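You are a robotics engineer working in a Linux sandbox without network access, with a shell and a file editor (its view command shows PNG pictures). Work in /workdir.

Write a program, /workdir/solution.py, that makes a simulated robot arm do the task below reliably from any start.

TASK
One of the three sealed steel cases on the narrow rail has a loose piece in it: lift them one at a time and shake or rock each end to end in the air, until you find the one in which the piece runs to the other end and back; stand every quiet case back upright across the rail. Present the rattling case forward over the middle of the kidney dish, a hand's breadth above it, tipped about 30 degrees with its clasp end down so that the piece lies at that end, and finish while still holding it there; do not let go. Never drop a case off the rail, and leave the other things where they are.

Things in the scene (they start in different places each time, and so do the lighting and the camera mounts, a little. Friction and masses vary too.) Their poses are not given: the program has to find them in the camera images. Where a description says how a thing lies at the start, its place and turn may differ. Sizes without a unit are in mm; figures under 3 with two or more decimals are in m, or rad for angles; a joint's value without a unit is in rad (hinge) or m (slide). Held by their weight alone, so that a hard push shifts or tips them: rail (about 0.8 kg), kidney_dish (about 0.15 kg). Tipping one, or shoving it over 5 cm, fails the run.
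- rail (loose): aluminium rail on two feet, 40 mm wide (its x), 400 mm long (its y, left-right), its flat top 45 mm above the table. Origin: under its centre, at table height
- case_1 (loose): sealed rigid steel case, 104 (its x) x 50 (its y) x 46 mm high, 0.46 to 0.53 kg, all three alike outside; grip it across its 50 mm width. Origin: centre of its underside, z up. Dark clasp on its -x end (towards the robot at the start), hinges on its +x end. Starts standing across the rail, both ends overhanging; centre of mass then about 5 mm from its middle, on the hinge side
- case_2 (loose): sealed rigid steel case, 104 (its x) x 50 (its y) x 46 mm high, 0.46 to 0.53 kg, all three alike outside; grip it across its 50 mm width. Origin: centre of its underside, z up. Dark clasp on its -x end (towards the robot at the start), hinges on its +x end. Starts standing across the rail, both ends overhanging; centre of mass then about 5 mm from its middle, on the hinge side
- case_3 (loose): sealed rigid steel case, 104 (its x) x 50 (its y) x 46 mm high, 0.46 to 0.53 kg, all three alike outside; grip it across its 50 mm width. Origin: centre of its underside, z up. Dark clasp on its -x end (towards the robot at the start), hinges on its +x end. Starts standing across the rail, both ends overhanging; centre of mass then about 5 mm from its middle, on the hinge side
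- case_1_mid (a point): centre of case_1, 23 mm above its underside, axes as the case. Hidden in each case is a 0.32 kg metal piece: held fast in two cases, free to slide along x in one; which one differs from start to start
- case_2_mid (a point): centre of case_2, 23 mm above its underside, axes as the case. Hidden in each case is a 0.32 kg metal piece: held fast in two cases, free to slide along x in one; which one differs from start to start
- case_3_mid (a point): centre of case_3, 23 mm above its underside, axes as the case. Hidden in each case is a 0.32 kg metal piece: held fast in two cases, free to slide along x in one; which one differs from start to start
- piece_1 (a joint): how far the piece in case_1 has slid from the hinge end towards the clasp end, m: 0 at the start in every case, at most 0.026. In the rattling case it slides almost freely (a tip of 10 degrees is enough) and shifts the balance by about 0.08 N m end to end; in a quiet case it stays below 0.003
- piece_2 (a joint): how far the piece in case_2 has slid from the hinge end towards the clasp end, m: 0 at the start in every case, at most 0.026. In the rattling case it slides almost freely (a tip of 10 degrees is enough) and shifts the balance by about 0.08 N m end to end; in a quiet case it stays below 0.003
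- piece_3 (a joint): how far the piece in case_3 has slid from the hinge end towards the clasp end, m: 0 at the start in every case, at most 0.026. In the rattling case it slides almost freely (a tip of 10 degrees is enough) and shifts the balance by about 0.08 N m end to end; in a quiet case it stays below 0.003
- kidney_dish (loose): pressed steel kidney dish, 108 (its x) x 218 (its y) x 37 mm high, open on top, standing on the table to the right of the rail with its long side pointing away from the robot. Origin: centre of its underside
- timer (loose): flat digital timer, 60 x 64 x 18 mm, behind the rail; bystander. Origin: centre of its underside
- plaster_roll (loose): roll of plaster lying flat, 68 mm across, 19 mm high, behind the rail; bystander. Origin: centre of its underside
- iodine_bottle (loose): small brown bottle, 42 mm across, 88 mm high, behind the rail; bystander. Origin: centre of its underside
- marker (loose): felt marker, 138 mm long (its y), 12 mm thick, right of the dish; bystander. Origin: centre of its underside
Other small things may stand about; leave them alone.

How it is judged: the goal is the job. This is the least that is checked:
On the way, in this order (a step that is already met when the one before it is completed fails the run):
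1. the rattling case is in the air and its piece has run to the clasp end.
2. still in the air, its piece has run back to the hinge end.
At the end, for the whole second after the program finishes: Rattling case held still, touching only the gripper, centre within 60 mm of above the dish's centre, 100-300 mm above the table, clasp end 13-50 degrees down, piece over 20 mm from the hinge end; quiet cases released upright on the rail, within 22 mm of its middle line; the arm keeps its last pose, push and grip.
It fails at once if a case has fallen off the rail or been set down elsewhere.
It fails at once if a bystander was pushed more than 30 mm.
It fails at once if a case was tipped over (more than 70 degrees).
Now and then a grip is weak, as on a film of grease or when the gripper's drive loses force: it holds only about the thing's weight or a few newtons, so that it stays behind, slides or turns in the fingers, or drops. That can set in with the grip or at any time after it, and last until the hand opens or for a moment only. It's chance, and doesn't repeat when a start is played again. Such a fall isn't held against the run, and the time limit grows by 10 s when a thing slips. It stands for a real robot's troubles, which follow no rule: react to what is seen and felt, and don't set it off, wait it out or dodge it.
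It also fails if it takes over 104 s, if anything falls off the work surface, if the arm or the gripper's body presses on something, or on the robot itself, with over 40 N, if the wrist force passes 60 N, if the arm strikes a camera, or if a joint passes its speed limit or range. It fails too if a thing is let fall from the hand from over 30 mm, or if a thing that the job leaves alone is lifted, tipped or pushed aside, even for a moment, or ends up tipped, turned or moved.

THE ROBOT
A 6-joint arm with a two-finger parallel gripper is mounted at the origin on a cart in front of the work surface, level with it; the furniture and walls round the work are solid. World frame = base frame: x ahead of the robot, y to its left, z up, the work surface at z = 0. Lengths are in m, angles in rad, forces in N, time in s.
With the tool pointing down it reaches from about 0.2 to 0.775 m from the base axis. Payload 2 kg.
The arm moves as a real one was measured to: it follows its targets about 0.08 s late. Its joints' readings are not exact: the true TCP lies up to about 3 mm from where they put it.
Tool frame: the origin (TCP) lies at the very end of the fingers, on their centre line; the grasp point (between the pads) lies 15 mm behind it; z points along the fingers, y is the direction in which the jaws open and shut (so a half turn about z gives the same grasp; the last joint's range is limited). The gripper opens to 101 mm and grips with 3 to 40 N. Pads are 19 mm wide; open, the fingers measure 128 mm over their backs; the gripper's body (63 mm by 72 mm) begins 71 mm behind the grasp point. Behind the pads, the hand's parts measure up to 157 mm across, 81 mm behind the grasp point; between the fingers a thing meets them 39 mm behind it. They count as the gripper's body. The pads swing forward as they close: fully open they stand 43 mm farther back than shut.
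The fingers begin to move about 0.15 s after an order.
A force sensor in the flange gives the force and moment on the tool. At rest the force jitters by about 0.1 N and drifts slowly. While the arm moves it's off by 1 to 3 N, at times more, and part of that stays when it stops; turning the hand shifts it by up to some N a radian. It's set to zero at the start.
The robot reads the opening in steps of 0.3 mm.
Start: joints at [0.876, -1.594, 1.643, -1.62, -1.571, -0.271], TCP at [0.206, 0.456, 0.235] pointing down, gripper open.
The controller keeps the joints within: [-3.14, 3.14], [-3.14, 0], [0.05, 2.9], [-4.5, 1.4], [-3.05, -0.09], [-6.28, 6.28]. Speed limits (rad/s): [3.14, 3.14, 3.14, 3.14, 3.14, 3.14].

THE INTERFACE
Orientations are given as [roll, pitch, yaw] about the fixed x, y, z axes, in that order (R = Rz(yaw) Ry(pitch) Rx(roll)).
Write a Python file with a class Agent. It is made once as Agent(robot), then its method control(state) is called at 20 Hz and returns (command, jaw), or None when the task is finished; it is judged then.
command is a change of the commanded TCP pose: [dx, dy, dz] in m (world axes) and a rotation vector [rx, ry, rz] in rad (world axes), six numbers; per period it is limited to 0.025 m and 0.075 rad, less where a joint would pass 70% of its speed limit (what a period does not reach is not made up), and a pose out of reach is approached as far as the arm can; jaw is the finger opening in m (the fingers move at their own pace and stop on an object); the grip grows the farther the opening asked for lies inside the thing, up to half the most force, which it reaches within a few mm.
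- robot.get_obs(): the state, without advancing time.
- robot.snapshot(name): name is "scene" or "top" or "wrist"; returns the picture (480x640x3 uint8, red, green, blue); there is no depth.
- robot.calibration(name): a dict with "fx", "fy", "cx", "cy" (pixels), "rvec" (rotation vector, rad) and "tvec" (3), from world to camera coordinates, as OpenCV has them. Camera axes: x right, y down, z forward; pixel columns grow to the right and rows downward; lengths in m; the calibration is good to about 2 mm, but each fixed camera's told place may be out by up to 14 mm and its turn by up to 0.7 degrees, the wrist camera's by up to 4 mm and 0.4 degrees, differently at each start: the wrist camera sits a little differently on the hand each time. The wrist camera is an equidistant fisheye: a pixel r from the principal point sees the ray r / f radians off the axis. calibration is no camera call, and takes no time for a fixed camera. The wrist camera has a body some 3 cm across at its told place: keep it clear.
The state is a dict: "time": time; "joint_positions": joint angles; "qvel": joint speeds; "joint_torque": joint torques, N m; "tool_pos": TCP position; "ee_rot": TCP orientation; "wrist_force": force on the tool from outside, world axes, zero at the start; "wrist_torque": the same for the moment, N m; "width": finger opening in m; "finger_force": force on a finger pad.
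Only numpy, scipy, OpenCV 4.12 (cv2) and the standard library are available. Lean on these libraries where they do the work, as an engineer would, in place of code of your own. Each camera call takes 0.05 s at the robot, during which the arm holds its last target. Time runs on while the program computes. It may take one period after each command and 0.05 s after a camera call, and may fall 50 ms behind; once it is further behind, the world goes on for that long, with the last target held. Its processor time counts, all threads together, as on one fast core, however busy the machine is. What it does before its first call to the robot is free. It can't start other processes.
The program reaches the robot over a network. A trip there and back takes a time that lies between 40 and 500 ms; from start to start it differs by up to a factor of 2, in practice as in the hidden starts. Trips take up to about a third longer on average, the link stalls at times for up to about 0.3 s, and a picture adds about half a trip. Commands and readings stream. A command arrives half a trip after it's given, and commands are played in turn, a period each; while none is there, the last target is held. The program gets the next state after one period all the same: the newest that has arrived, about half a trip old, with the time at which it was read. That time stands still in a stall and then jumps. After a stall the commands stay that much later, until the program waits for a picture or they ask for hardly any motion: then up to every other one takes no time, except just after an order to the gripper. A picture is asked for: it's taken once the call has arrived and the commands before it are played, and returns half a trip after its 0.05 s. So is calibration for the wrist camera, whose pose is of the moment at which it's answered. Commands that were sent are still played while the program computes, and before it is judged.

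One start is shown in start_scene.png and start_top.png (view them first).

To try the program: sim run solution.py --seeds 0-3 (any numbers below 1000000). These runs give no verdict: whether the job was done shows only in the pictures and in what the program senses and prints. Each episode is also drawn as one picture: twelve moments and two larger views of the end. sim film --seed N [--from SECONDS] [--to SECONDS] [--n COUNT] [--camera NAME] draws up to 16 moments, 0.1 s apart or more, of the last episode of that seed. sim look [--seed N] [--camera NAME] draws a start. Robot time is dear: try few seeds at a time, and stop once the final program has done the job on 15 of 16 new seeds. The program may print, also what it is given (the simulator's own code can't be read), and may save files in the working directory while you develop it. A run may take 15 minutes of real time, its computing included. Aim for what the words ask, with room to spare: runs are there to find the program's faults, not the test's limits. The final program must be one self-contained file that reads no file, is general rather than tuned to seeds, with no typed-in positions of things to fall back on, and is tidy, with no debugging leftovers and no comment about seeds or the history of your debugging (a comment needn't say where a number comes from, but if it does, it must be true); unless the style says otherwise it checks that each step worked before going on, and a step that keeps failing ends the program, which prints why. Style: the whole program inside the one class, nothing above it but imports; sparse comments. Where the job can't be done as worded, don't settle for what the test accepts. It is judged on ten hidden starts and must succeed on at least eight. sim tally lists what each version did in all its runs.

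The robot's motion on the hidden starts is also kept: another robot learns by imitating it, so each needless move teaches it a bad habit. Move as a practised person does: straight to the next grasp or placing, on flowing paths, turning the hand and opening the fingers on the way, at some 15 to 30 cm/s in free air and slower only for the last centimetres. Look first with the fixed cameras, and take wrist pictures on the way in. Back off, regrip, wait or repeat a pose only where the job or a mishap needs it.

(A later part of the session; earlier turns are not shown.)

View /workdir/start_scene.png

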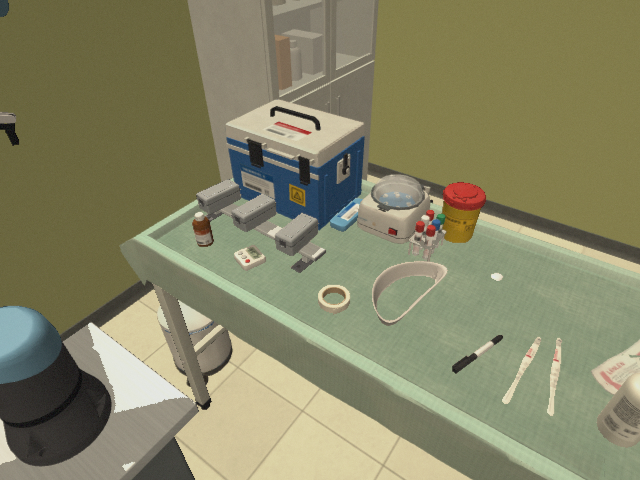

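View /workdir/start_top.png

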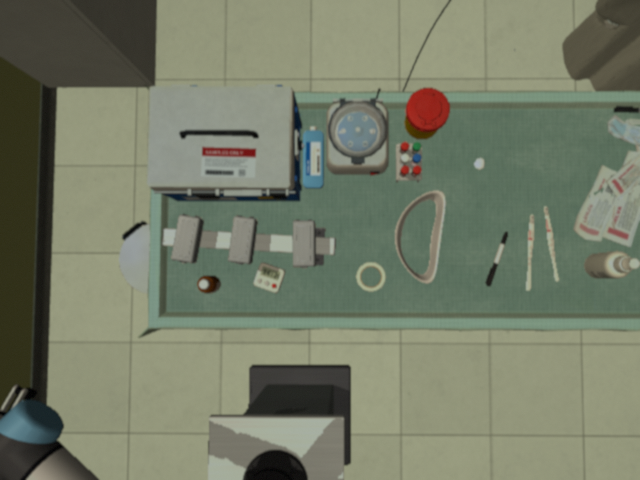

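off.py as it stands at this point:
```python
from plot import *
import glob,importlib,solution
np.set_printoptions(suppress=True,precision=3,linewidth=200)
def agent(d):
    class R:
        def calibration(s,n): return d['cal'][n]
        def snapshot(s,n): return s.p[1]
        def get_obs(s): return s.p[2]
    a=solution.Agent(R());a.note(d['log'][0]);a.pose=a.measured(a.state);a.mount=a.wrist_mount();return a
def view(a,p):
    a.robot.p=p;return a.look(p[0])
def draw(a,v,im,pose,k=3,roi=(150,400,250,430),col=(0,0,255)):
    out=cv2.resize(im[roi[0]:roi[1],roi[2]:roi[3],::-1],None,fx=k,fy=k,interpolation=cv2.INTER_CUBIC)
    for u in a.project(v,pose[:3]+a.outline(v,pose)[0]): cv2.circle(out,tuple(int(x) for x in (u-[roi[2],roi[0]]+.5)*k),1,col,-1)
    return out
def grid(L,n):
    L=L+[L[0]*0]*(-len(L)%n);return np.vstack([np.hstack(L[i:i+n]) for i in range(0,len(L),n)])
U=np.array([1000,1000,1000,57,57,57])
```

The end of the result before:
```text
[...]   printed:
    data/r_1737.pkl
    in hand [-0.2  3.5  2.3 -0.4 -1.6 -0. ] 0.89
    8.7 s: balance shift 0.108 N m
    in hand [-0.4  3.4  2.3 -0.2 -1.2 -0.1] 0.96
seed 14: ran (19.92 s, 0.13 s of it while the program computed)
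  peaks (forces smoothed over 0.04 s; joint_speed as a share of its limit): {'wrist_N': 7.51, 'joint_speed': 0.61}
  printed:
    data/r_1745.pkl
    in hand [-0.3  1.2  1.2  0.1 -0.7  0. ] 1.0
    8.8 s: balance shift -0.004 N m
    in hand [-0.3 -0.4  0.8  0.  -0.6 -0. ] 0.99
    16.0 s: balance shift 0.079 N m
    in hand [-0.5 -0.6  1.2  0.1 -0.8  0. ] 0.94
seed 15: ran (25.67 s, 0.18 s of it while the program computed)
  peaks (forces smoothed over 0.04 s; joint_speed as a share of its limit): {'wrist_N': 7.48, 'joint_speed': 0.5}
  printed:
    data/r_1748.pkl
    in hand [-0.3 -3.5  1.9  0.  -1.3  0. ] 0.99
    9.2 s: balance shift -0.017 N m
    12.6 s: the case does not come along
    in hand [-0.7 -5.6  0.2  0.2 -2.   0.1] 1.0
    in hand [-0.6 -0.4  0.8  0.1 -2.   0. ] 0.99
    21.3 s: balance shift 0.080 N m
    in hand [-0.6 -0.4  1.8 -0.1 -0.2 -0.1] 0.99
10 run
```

```bash
cd /workdir; python3 - <<'E'
from off import *
def dump(f,a,b):
    d=load('data/r_%d.pkl'%f);print(f)
    for i,t in enumerate(d['t']):
        if a<t<b: print(round(t,2),d['cmd'][i,2].round(4),d['jaw'][i].round(4),(d['p'][i,2]*1000).round(1),d['F'][i].round(1),d['T'][i].round(2),round(d['w'][i],4),round(d['ff'][i],1),d['log'][i]['tag'])
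dump(1647,4.2,6.2);dump(1748,11.3,13);dump(1691,4.7,5.8);dump(1699,4.8,6);dump(1649,9.9,11.8)
E
python3 plot.py data/r_1651.pkl data/r_1649.pkl data/r_1647.pkl
```

View /workdir/a.png

```text
1647
4.27 0.1179 0.078 147.8 [-5.5 -2.7  0.6] [-0.11  0.16  0.08] 0.0781 0.0 handle/grasp/glide
4.32 0.1105 0.078 147.1 [-5.6 -3.   0.7] [-0.12  0.17  0.06] 0.0781 0.0 handle/grasp/glide
4.37 0.103 0.078 145.3 [-4.9 -2.4  0.6] [-0.13  0.15  0.09] 0.0781 0.0 handle/grasp/glide
4.42 0.0956 0.078 142.7 [-5.9 -2.9  0.7] [-0.1   0.16  0.05] 0.0781 0.0 handle/grasp/glide
4.46 0.0887 0.078 139.8 [-5.3 -2.7  0.5] [-0.12  0.15  0.08] 0.0781 0.0 handle/grasp/glide
4.51 0.0825 0.078 135.1 [-5.4 -3.6  1.5] [-0.07  0.11  0.04] 0.0781 0.0 handle/grasp/glide
4.53 0.0772 0.078 132.3 [-5.9 -3.1  1. ] [-0.07  0.11  0.05] 0.0781 0.0 handle/grasp/glide
4.62 0.0729 0.078 121.5 [-4.9 -2.9  0.5] [-0.08  0.14  0.05] 0.0781 0.0 handle/grasp/glide
4.66 0.07 0.078 115.5 [-5.6 -3.6  1.2] [-0.11  0.13  0.03] 0.0781 0.0 handle/grasp/glide
4.72 0.0683 0.078 106.8 [-5.4 -2.8  0.5] [-0.11  0.16  0.06] 0.0781 0.0 handle/grasp/glide
4.76 0.068 0.078 100.6 [-4.8 -3.5  1. ] [-0.11  0.16  0.07] 0.0781 0.0 handle/grasp/glide
4.81 0.068 0.038 93.4 [-4.5 -2.7  0.2] [-0.09  0.12  0.09] 0.0781 0.0 handle/grasp/wait
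4.86 0.068 0.038 86.8 [-4.9 -3.1  0.1] [-0.09  0.14  0.06] 0.0781 0.0 handle/grasp/wait
4.92 0.068 0.038 80.0 [-4.5 -3.  -0.4] [-0.11  0.13  0.05] 0.0781 0.0 handle/grasp/wait
4.97 0.068 0.038 75.2 [-5.  -3.2  0.1] [-0.12  0.15  0.06] 0.0781 0.0 handle/grasp/wait
5.01 0.068 0.038 72.2 [-4.8 -2.7 -0.1] [-0.08  0.16  0.07] 0.0781 0.0 handle/grasp/until
5.48 0.0686 0.038 68.2 [-5.8 -4.2  3. ] [-0.35  0.34  0.06] 0.0497 22.2 handle/test/glide
5.53 0.069 0.038 68.2 [-5.6 -3.8  3. ] [-0.29  0.17  0.07] 0.0497 22.1 handle/rescue
5.58 0.0692 0.038 68.2 [-5.6 -3.9  3.1] [-0.31  0.15  0.07] 0.0497 22.1 handle/rescue
5.63 0.0692 0.038 68.2 [-5.2 -3.8  3. ] [-0.3   0.16  0.07] 0.0497 22.1 handle/rescue
5.68 0.0703 0.038 68.2 [-5.5 -4.1  3. ] [-0.3   0.17  0.07] 0.0497 22.1 handle/rescue/move/glide
5.73 0.0733 0.038 68.2 [-5.5 -4.   2.9] [-0.3   0.15  0.07] 0.0497 22.1 handle/rescue/move/glide
5.78 0.078 0.038 68.3 [-4.7 -3.7 -1.2] [-0.12 -0.09  0.05] 0.0497 21.8 handle/rescue/move/glide
5.8 0.0842 0.038 68.3 [-5.3 -3.5 -3.5] [-0.09  0.05  0.08] 0.0497 21.6 handle/rescue/move/glide
5.88 0.0914 0.038 68.5 [-5.1 -3.2 -4.8] [-0.11  0.16  0.07] 0.0497 21.4 handle/rescue/move/glide
5.93 0.0991 0.038 68.7 [-4.9 -3.3 -4.4] [-0.12  0.14  0.05] 0.0497 21.4 handle/rescue/move/glide
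5.98 0.1068 0.038 68.9 [-5.1 -2.9 -5.1] [-0.11  0.13  0.07] 0.0497 21.4 handle/rescue/move/glide
6.03 0.1139 0.038 69.8 [-5.1 -2.5 -5.9] [-0.09  0.17  0.07] 0.0497 21.4 handle/rescue/move/glide
6.08 0.1199 0.038 71.6 [-5.5 -2.9 -5.4] [-0.1   0.15  0.06] 0.0497 21.4 handle/rescue/move/glide
6.12 0.1245 0.038 75.2 [-5.  -3.1 -5.5] [-0.07  0.08  0.06] 0.0497 21.4 handle/rescue/move/glide
6.18 0.1272 0.038 80.9 [-5.7 -3.2 -6.2] [-0.14  0.18  0.05] 0.0497 21.4 handle/rescue/move/glide
1748
11.33 0.1175 0.078 117.1 [-2.6 -0.2  1.4] [ 0.15 -0.05 -0.01] 0.0781 0.0 handle/grasp/glide
11.38 0.1156 0.078 117.9 [-1.8 -1.4  0. ] [ 0.12 -0.05  0.01] 0.0781 0.0 handle/grasp/glide
11.43 0.1123 0.078 118.1 [-2.1 -1.   0.4] [ 0.08 -0.04 -0.01] 0.0781 0.0 handle/grasp/glide
11.48 0.1078 0.078 118.0 [-3.  -1.   0.2] [ 0.05 -0.04  0.  ] 0.0781 0.0 handle/grasp/glide
11.52 0.1024 0.078 118.0 [-2.3 -0.9  0.7] [ 0.03 -0.07 -0.02] 0.0781 0.0 handle/grasp/glide
11.58 0.0965 0.078 118.0 [-2.2 -0.6  2.2] [-0.01 -0.04  0.  ] 0.0781 0.0 handle/grasp/glide
11.62 0.0903 0.078 117.8 [-2.5 -1.2  1.3] [-0.01 -0.03  0.  ] 0.0781 0.0 handle/grasp/glide
11.68 0.0843 0.078 116.9 [-3.3 -2.3  1.3] [-0.07 -0.06  0.  ] 0.0781 0.0 handle/grasp/glide
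11.72 0.0788 0.078 114.8 [-3.  -2.5  1.3] [-0.06 -0.06 -0.01] 0.0781 0.0 handle/grasp/glide
11.78 0.0742 0.078 110.7 [-2.4 -1.9  1. ] [-0.09 -0.04 -0.01] 0.0781 0.0 handle/grasp/glide
11.83 0.0707 0.078 106.0 [-2.6 -1.9  1.9] [-0.11 -0.05 -0.  ] 0.0781 0.0 handle/grasp/glide
11.88 0.0686 0.078 100.4 [-2.7 -2.7  1.3] [-0.12 -0.04 -0.  ] 0.0781 0.0 handle/grasp/glide
11.93 0.068 0.078 94.4 [-3.4 -2.4  0.3] [-0.09 -0.05 -0.  ] 0.0781 0.0 handle/grasp/glide
11.97 0.068 0.038 90.4 [-3.8 -2.1  1.5] [-0.04 -0.05 -0.02] 0.0781 0.0 handle/grasp/wait
12.03 0.068 0.038 82.6 [-3.8 -1.3  0.9] [-0.01 -0.04 -0.  ] 0.0781 0.0 handle/grasp/wait
12.08 0.068 0.038 77.4 [-3.2 -1.5  0.2] [ 0.03 -0.04  0.02] 0.0781 0.0 handle/grasp/wait
12.13 0.068 0.038 73.2 [-3.  -1.7 -0.2] [ 0.05 -0.04  0.01] 0.0781 0.0 handle/grasp/wait
12.18 0.068 0.038 70.6 [-2.6 -2.   0.5] [ 0.02 -0.03  0.02] 0.0781 0.0 handle/grasp/until
12.59 0.0686 0.038 68.2 [-2.2 -1.4  1.9] [ 0.   -0.27 -0.  ] 0.0497 21.1 handle/test/glide
12.63 0.069 0.038 68.2 [-3.2 -1.   4.1] [ 0.14  0.01 -0.  ] 0.0497 21.4 handle/rescue
12.69 0.0692 0.038 68.2 [-2.9 -1.   3.8] [ 0.13  0.   -0.  ] 0.0497 21.4 handle/rescue
12.75 0.0692 0.038 68.2 [-3.  -1.   3.7] [0.13 0.02 0.02] 0.0497 21.4 handle/rescue
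12.79 0.0703 0.038 68.2 [-2.8 -0.7  3.8] [ 0.11  0.   -0.  ] 0.0497 21.4 handle/rescue/move/glide
12.84 0.0733 0.038 68.2 [-2.9 -1.1  3.3] [ 0.14 -0.08 -0.01] 0.0497 21.4 handle/rescue/move/glide
12.9 0.078 0.038 68.3 [-2.7 -1.6 -3. ] [-0.01 -0.11 -0.  ] 0.0497 21.0 handle/rescue/move/glide
12.94 0.0842 0.038 68.4 [-3.2 -1.4 -4.2] [0.02 0.02 0.  ] 0.0497 21.3 handle/rescue/move/glide
1691
4.82 0.068 0.038 68.1 [1.4 0.1 0.9] [ 0.58  0.06 -0.09] 0.052 0.0 handle/grasp/until
4.87 0.0686 0.038 68.2 [ 1.1 -1.4  2.8] [ 0.33  0.2  -0.11] 0.0497 21.7 handle/test/glide
4.91 0.0703 0.038 68.2 [ 1.6 -1.6  3. ] [ 0.2   0.06 -0.09] 0.0497 21.7 handle/test/glide
4.97 0.0731 0.038 68.2 [ 1.5 -1.7  3. ] [ 0.24  0.06 -0.11] 0.0497 21.7 handle/test/glide
5.01 0.0768 0.038 68.2 [ 1.5 -1.7  2.9] [ 0.2   0.06 -0.1 ] 0.0497 21.7 handle/test/glide
5.07 0.0813 0.038 68.3 [ 2.1 -2.6 -1.9] [ 0.07 -0.16 -0.11] 0.0497 19.6 handle/test/glide
5.11 0.0865 0.038 68.7 [ 1.7 -2.3 -2. ] [ 0.14 -0.03 -0.07] 0.0497 13.8 handle/test/glide
5.16 0.0921 0.038 70.1 [ 0.9 -2.  -1.7] [ 0.14  0.05 -0.09] 0.0497 12.8 handle/test/glide
5.22 0.098 0.038 73.2 [ 1.7 -2.  -2.1] [ 0.1   0.06 -0.09] 0.0497 12.5 handle/test/glide
5.26 0.1039 0.038 76.2 [ 1.6 -1.9 -2.4] [ 0.08  0.08 -0.08] 0.0497 11.2 handle/test/glide
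5.32 0.1095 0.038 81.3 [ 2.7 -2.5 -1.8] [ 0.09  0.04 -0.1 ] 0.0497 11.0 handle/test/glide
5.36 0.1147 0.038 85.6 [ 1.8 -2.2 -2.5] [ 0.09  0.03 -0.09] 0.0497 12.4 handle/test/glide
5.42 0.1192 0.038 92.0 [ 2.4 -1.8 -2.7] [ 0.08  0.11 -0.09] 0.0497 12.6 handle/test/glide
5.47 0.1229 0.038 97.3 [ 1.7 -2.6 -2. ] [ 0.06  0.04 -0.11] 0.0494 12.7 handle/test/glide
5.5 0.1257 0.038 100.9 [ 2.2 -1.9 -2.2] [ 0.04  0.03 -0.08] 0.0491 13.0 handle/test/glide
5.54 0.1277 0.078 105.6 [ 1.3 -2.4 -0.9] [ 0.03  0.05 -0.08] 0.044 0.0 handle/rescue
5.54 0.1286 0.078 105.6 [ 1.3 -2.4 -0.9] [ 0.03  0.05 -0.08] 0.044 0.0 handle/rescue
5.54 0.1289 0.078 105.6 [ 1.3 -2.4 -0.9] [ 0.03  0.05 -0.08] 0.044 0.0 handle/rescue
5.72 0.1289 0.078 121.7 [ 1.8 -2.4  0.7] [ 0.02  0.04 -0.1 ] 0.0381 0.0 handle/rescue/move/glide
5.76 0.1289 0.078 122.8 [ 1.3 -2.3 -0.3] [ 0.02  0.02 -0.09] 0.0381 0.0 handle/rescue/move/glide
1699
4.9 0.068 0.038 68.1 [ 2.2 -0.6  1.1] [-0.53 -0.09 -0.01] 0.052 0.2 handle/grasp/until
4.95 0.0686 0.038 68.2 [1.4 1.2 2.8] [-0.11  0.24 -0.  ] 0.0497 21.5 handle/test/glide
5.0 0.0703 0.038 68.2 [1.9 1.2 3.2] [-0.14  0.09 -0.  ] 0.0497 21.5 handle/test/glide
5.05 0.0731 0.038 68.2 [2.2 1.4 2.9] [-0.14  0.07 -0.02] 0.0497 21.5 handle/test/glide
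5.1 0.0768 0.038 68.2 [1.9 1.  3. ] [-0.15  0.09 -0.01] 0.0497 21.5 handle/test/glide
5.15 0.0813 0.038 68.2 [ 3.   1.6 -0.7] [-0.1  -0.23 -0.01] 0.0497 21.1 handle/test/glide
5.2 0.0865 0.038 68.5 [ 2.5  1.4 -1.5] [-0.13 -0.08  0.01] 0.0497 16.7 handle/test/glide
5.25 0.0921 0.038 69.8 [ 2.2  1.1 -1.7] [-0.16  0.02 -0.03] 0.0497 15.7 handle/test/glide
5.3 0.098 0.038 72.2 [ 1.6  1.5 -1.9] [-0.14  0.01  0.  ] 0.0497 15.7 handle/test/glide
5.35 0.1039 0.038 75.5 [ 1.7  1.6 -1.7] [-0.14  0.   -0.02] 0.0497 14.0 handle/test/glide
5.4 0.1095 0.038 79.8 [ 2.3  1.5 -1.1] [-0.15  0.02 -0.01] 0.0497 12.4 handle/test/glide
5.45 0.1134 0.038 84.7 [ 2.   1.1 -1.8] [-0.14  0.01 -0.  ] 0.0497 15.1 handle/rescue
5.5 0.1154 0.038 90.1 [ 2.3  1.5 -1.8] [-0.14  0.01 -0.02] 0.0494 15.6 handle/rescue
5.55 0.116 0.038 95.9 [ 2.   1.8 -1.4] [-0.14  0.01 -0.01] 0.0494 15.6 handle/rescue
5.6 0.1165 0.038 101.4 [ 1.7  0.8 -1.1] [-0.16 -0.01 -0.01] 0.0488 15.3 handle/rescue/move/glide
5.65 0.1181 0.038 106.7 [ 2.1  2.1 -0.5] [-0.01  0.03 -0.03] 0.0412 0.0 handle/rescue/move/glide
5.7 0.1204 0.038 111.2 [1.5 0.5 0.3] [-0.02 -0.   -0.03] 0.0381 0.0 handle/rescue/move/glide
5.75 0.123 0.038 114.1 [1.9 1.  0.9] [-0.01  0.01 -0.02] 0.0381 0.0 handle/rescue/move/glide
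5.8 0.1254 0.038 115.6 [2.1 1.  0.1] [-0.02  0.02 -0.02] 0.0381 0.0 handle/rescue/move/glide
5.85 0.1272 0.038 116.4 [ 2.1  0.9 -0.4] [-0.02  0.   -0.02] 0.0381 0.0 handle/rescue/move/glide
5.9 0.128 0.038 117.5 [ 2.3  1.2 -0.2] [-0.01  0.02 -0.  ] 0.0381 0.0 handle/rescue/move/glide
5.95 0.128 0.038 119.4 [ 2.5  1.2 -0.5] [-0.01  0.02 -0.01] 0.0381 0.0 handle/rescue/move/glide
1649
9.91 0.0794 0.038 79.7 [-2.8  2.4 -5.5] [-0.03  0.05  0.02] 0.0497 27.4 handle/put_back/feel_down/wait
9.96 0.0794 0.038 79.0 [-3.1  2.7 -5.6] [-0.03  0.05  0.02] 0.0497 27.3 handle/put_back/feel_down/wait
10.01 0.0789 0.0487 78.9 [-3.4  3.  -5.3] [-0.02  0.02  0.01] 0.0497 27.3 handle/put_back/feel_down
10.05 0.0784 0.0487 78.9 [-3.4  2.9 -5.3] [-0.04  0.03  0.01] 0.0497 27.3 handle/put_back/feel_down
10.1 0.0779 0.0487 79.0 [-3.3  2.8 -5.2] [-0.04  0.03  0.01] 0.0497 27.4 handle/put_back/feel_down
10.15 0.0774 0.0487 79.0 [-3.4  2.4 -5.5] [-0.04  0.04  0.01] 0.0497 27.4 handle/put_back/feel_down
10.22 0.0769 0.0487 79.0 [-3.6  3.  -5.3] [-0.02  0.05  0.01] 0.0497 27.4 handle/put_back/feel_down
10.27 0.0764 0.0487 79.0 [-3.2  2.8 -5.2] [0.   0.03 0.02] 0.0497 27.4 handle/put_back/feel_down
10.3 0.0759 0.0487 78.8 [-3.1  2.6 -5.2] [-0.02  0.03  0.03] 0.0497 27.4 handle/put_back/feel_down
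10.36 0.0754 0.0487 78.3 [-3.   2.7 -5.7] [-0.03  0.03  0.02] 0.0497 27.4 handle/put_back/feel_down
10.41 0.0749 0.0487 77.8 [-3.   2.6 -5.2] [-0.03  0.03  0.01] 0.0497 27.4 handle/put_back/feel_down
10.46 0.0744 0.0487 77.3 [-3.1  2.8 -5.2] [-0.02  0.04 -0.01] 0.0497 27.4 handle/put_back/feel_down
10.49 0.0739 0.0487 77.0 [-3.4  2.9 -5.2] [-0.01  0.04  0.01] 0.0497 27.4 handle/put_back/feel_down
10.56 0.0734 0.0487 76.3 [-3.2  3.  -5.2] [-0.03  0.03  0.02] 0.0497 27.4 handle/put_back/feel_down
10.61 0.0729 0.0487 75.8 [-3.4  2.9 -4.9] [-0.04  0.04 -0.01] 0.0497 27.4 handle/put_back/feel_down
10.66 0.0724 0.0487 75.3 [-3.3  2.5 -5.4] [-0.04  0.04  0.01] 0.0497 27.4 handle/put_back/feel_down
10.7 0.0719 0.0487 74.9 [-3.3  2.8 -5.1] [-0.03  0.04  0.01] 0.0497 27.4 handle/put_back/feel_down
10.76 0.0714 0.0487 74.3 [-3.3  2.4 -4.5] [-0.04  0.04  0.03] 0.0497 27.4 handle/put_back/feel_down
10.81 0.0714 0.078 73.9 [-4.6  2.6  0.6] [0.06 0.31 0.02] 0.0497 28.0 handle/put_back/release/until
10.87 0.0714 0.078 73.7 [-4.8  2.3  6.3] [0.1  0.46 0.02] 0.0497 28.4 handle/put_back/release/until
10.91 0.0714 0.078 73.6 [-5.7  1.9 10.5] [0.13 0.65 0.02] 0.0497 28.8 handle/put_back/release/until
10.96 0.0714 0.078 73.4 [-6.9  2.4 15.5] [0.16 0.89 0.03] 0.0497 28.2 handle/put_back/release/until
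11.01 0.0714 0.078 73.3 [-8.1  2.2 20.3] [0.2  1.1  0.03] 0.0497 27.5 handle/put_back/release/until
11.05 0.0714 0.078 73.2 [-8.7  2.  24.5] [0.25 1.31 0.02] 0.0497 26.9 handle/put_back/release/until
11.11 0.0714 0.078 73.2 [-8.9  2.  25.3] [0.25 1.34 0.03] 0.0497 26.7 handle/put_back/release/until
11.16 0.0714 0.078 73.2 [-9.2  1.8 24.8] [0.25 1.34 0.04] 0.0497 26.7 handle/put_back/release/until
11.21 0.0714 0.078 72.4 [-3.5  2.4 -0.7] [-0.02  0.05  0.02] 0.0537 0.0 handle/put_back/release/until
11.25 0.0724 0.078 71.8 [-3.1  2.4 -0.2] [-0.03  0.02  0.  ] 0.0588 0.0 handle/find_again/glide
11.31 0.0754 0.078 71.5 [-3.5  2.4  0.4] [-0.03  0.02  0.01] 0.0662 0.0 handle/find_again/glide
11.35 0.0802 0.078 71.5 [-3.5  2.5  0.3] [-0.03 -0.01  0.01] 0.0716 0.0 handle/find_again/glide
11.42 0.0863 0.078 71.4 [-3.3  2.3  0.3] [-0.03 -0.01  0.01] 0.0778 0.0 handle/find_again/glide
11.47 0.0934 0.078 71.4 [-3.2  2.6  0.3] [-0.02 -0.01  0.02] 0.0781 0.0 handle/find_again/glide
11.51 0.101 0.078 71.4 [-3.   2.5  0. ] [-0.02 -0.02  0.02] 0.0781 0.0 handle/find_again/glide
11.56 0.1085 0.078 72.0 [-3.   2.3 -1. ] [-0.02 -0.02  0.02] 0.0781 0.0 handle/find_again/glide
11.62 0.1153 0.078 74.2 [-4.2  2.1 -1.8] [-0.02 -0.    0.01] 0.0781 0.0 handle/find_again/glide
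11.65 0.121 0.078 76.5 [-4.1  1.9 -2. ] [-0.01  0.    0.01] 0.0781 0.0 handle/find_again/glide
11.72 0.1252 0.078 83.3 [-3.5  1.8 -2.4] [-0.01 -0.    0.01] 0.0781 0.0 handle/find_again/glide
11.75 0.1276 0.078 87.6 [-3.2  2.7 -1.7] [-0.01 -0.02 -0.  ] 0.0781 0.0 handle/find_again/glide
```

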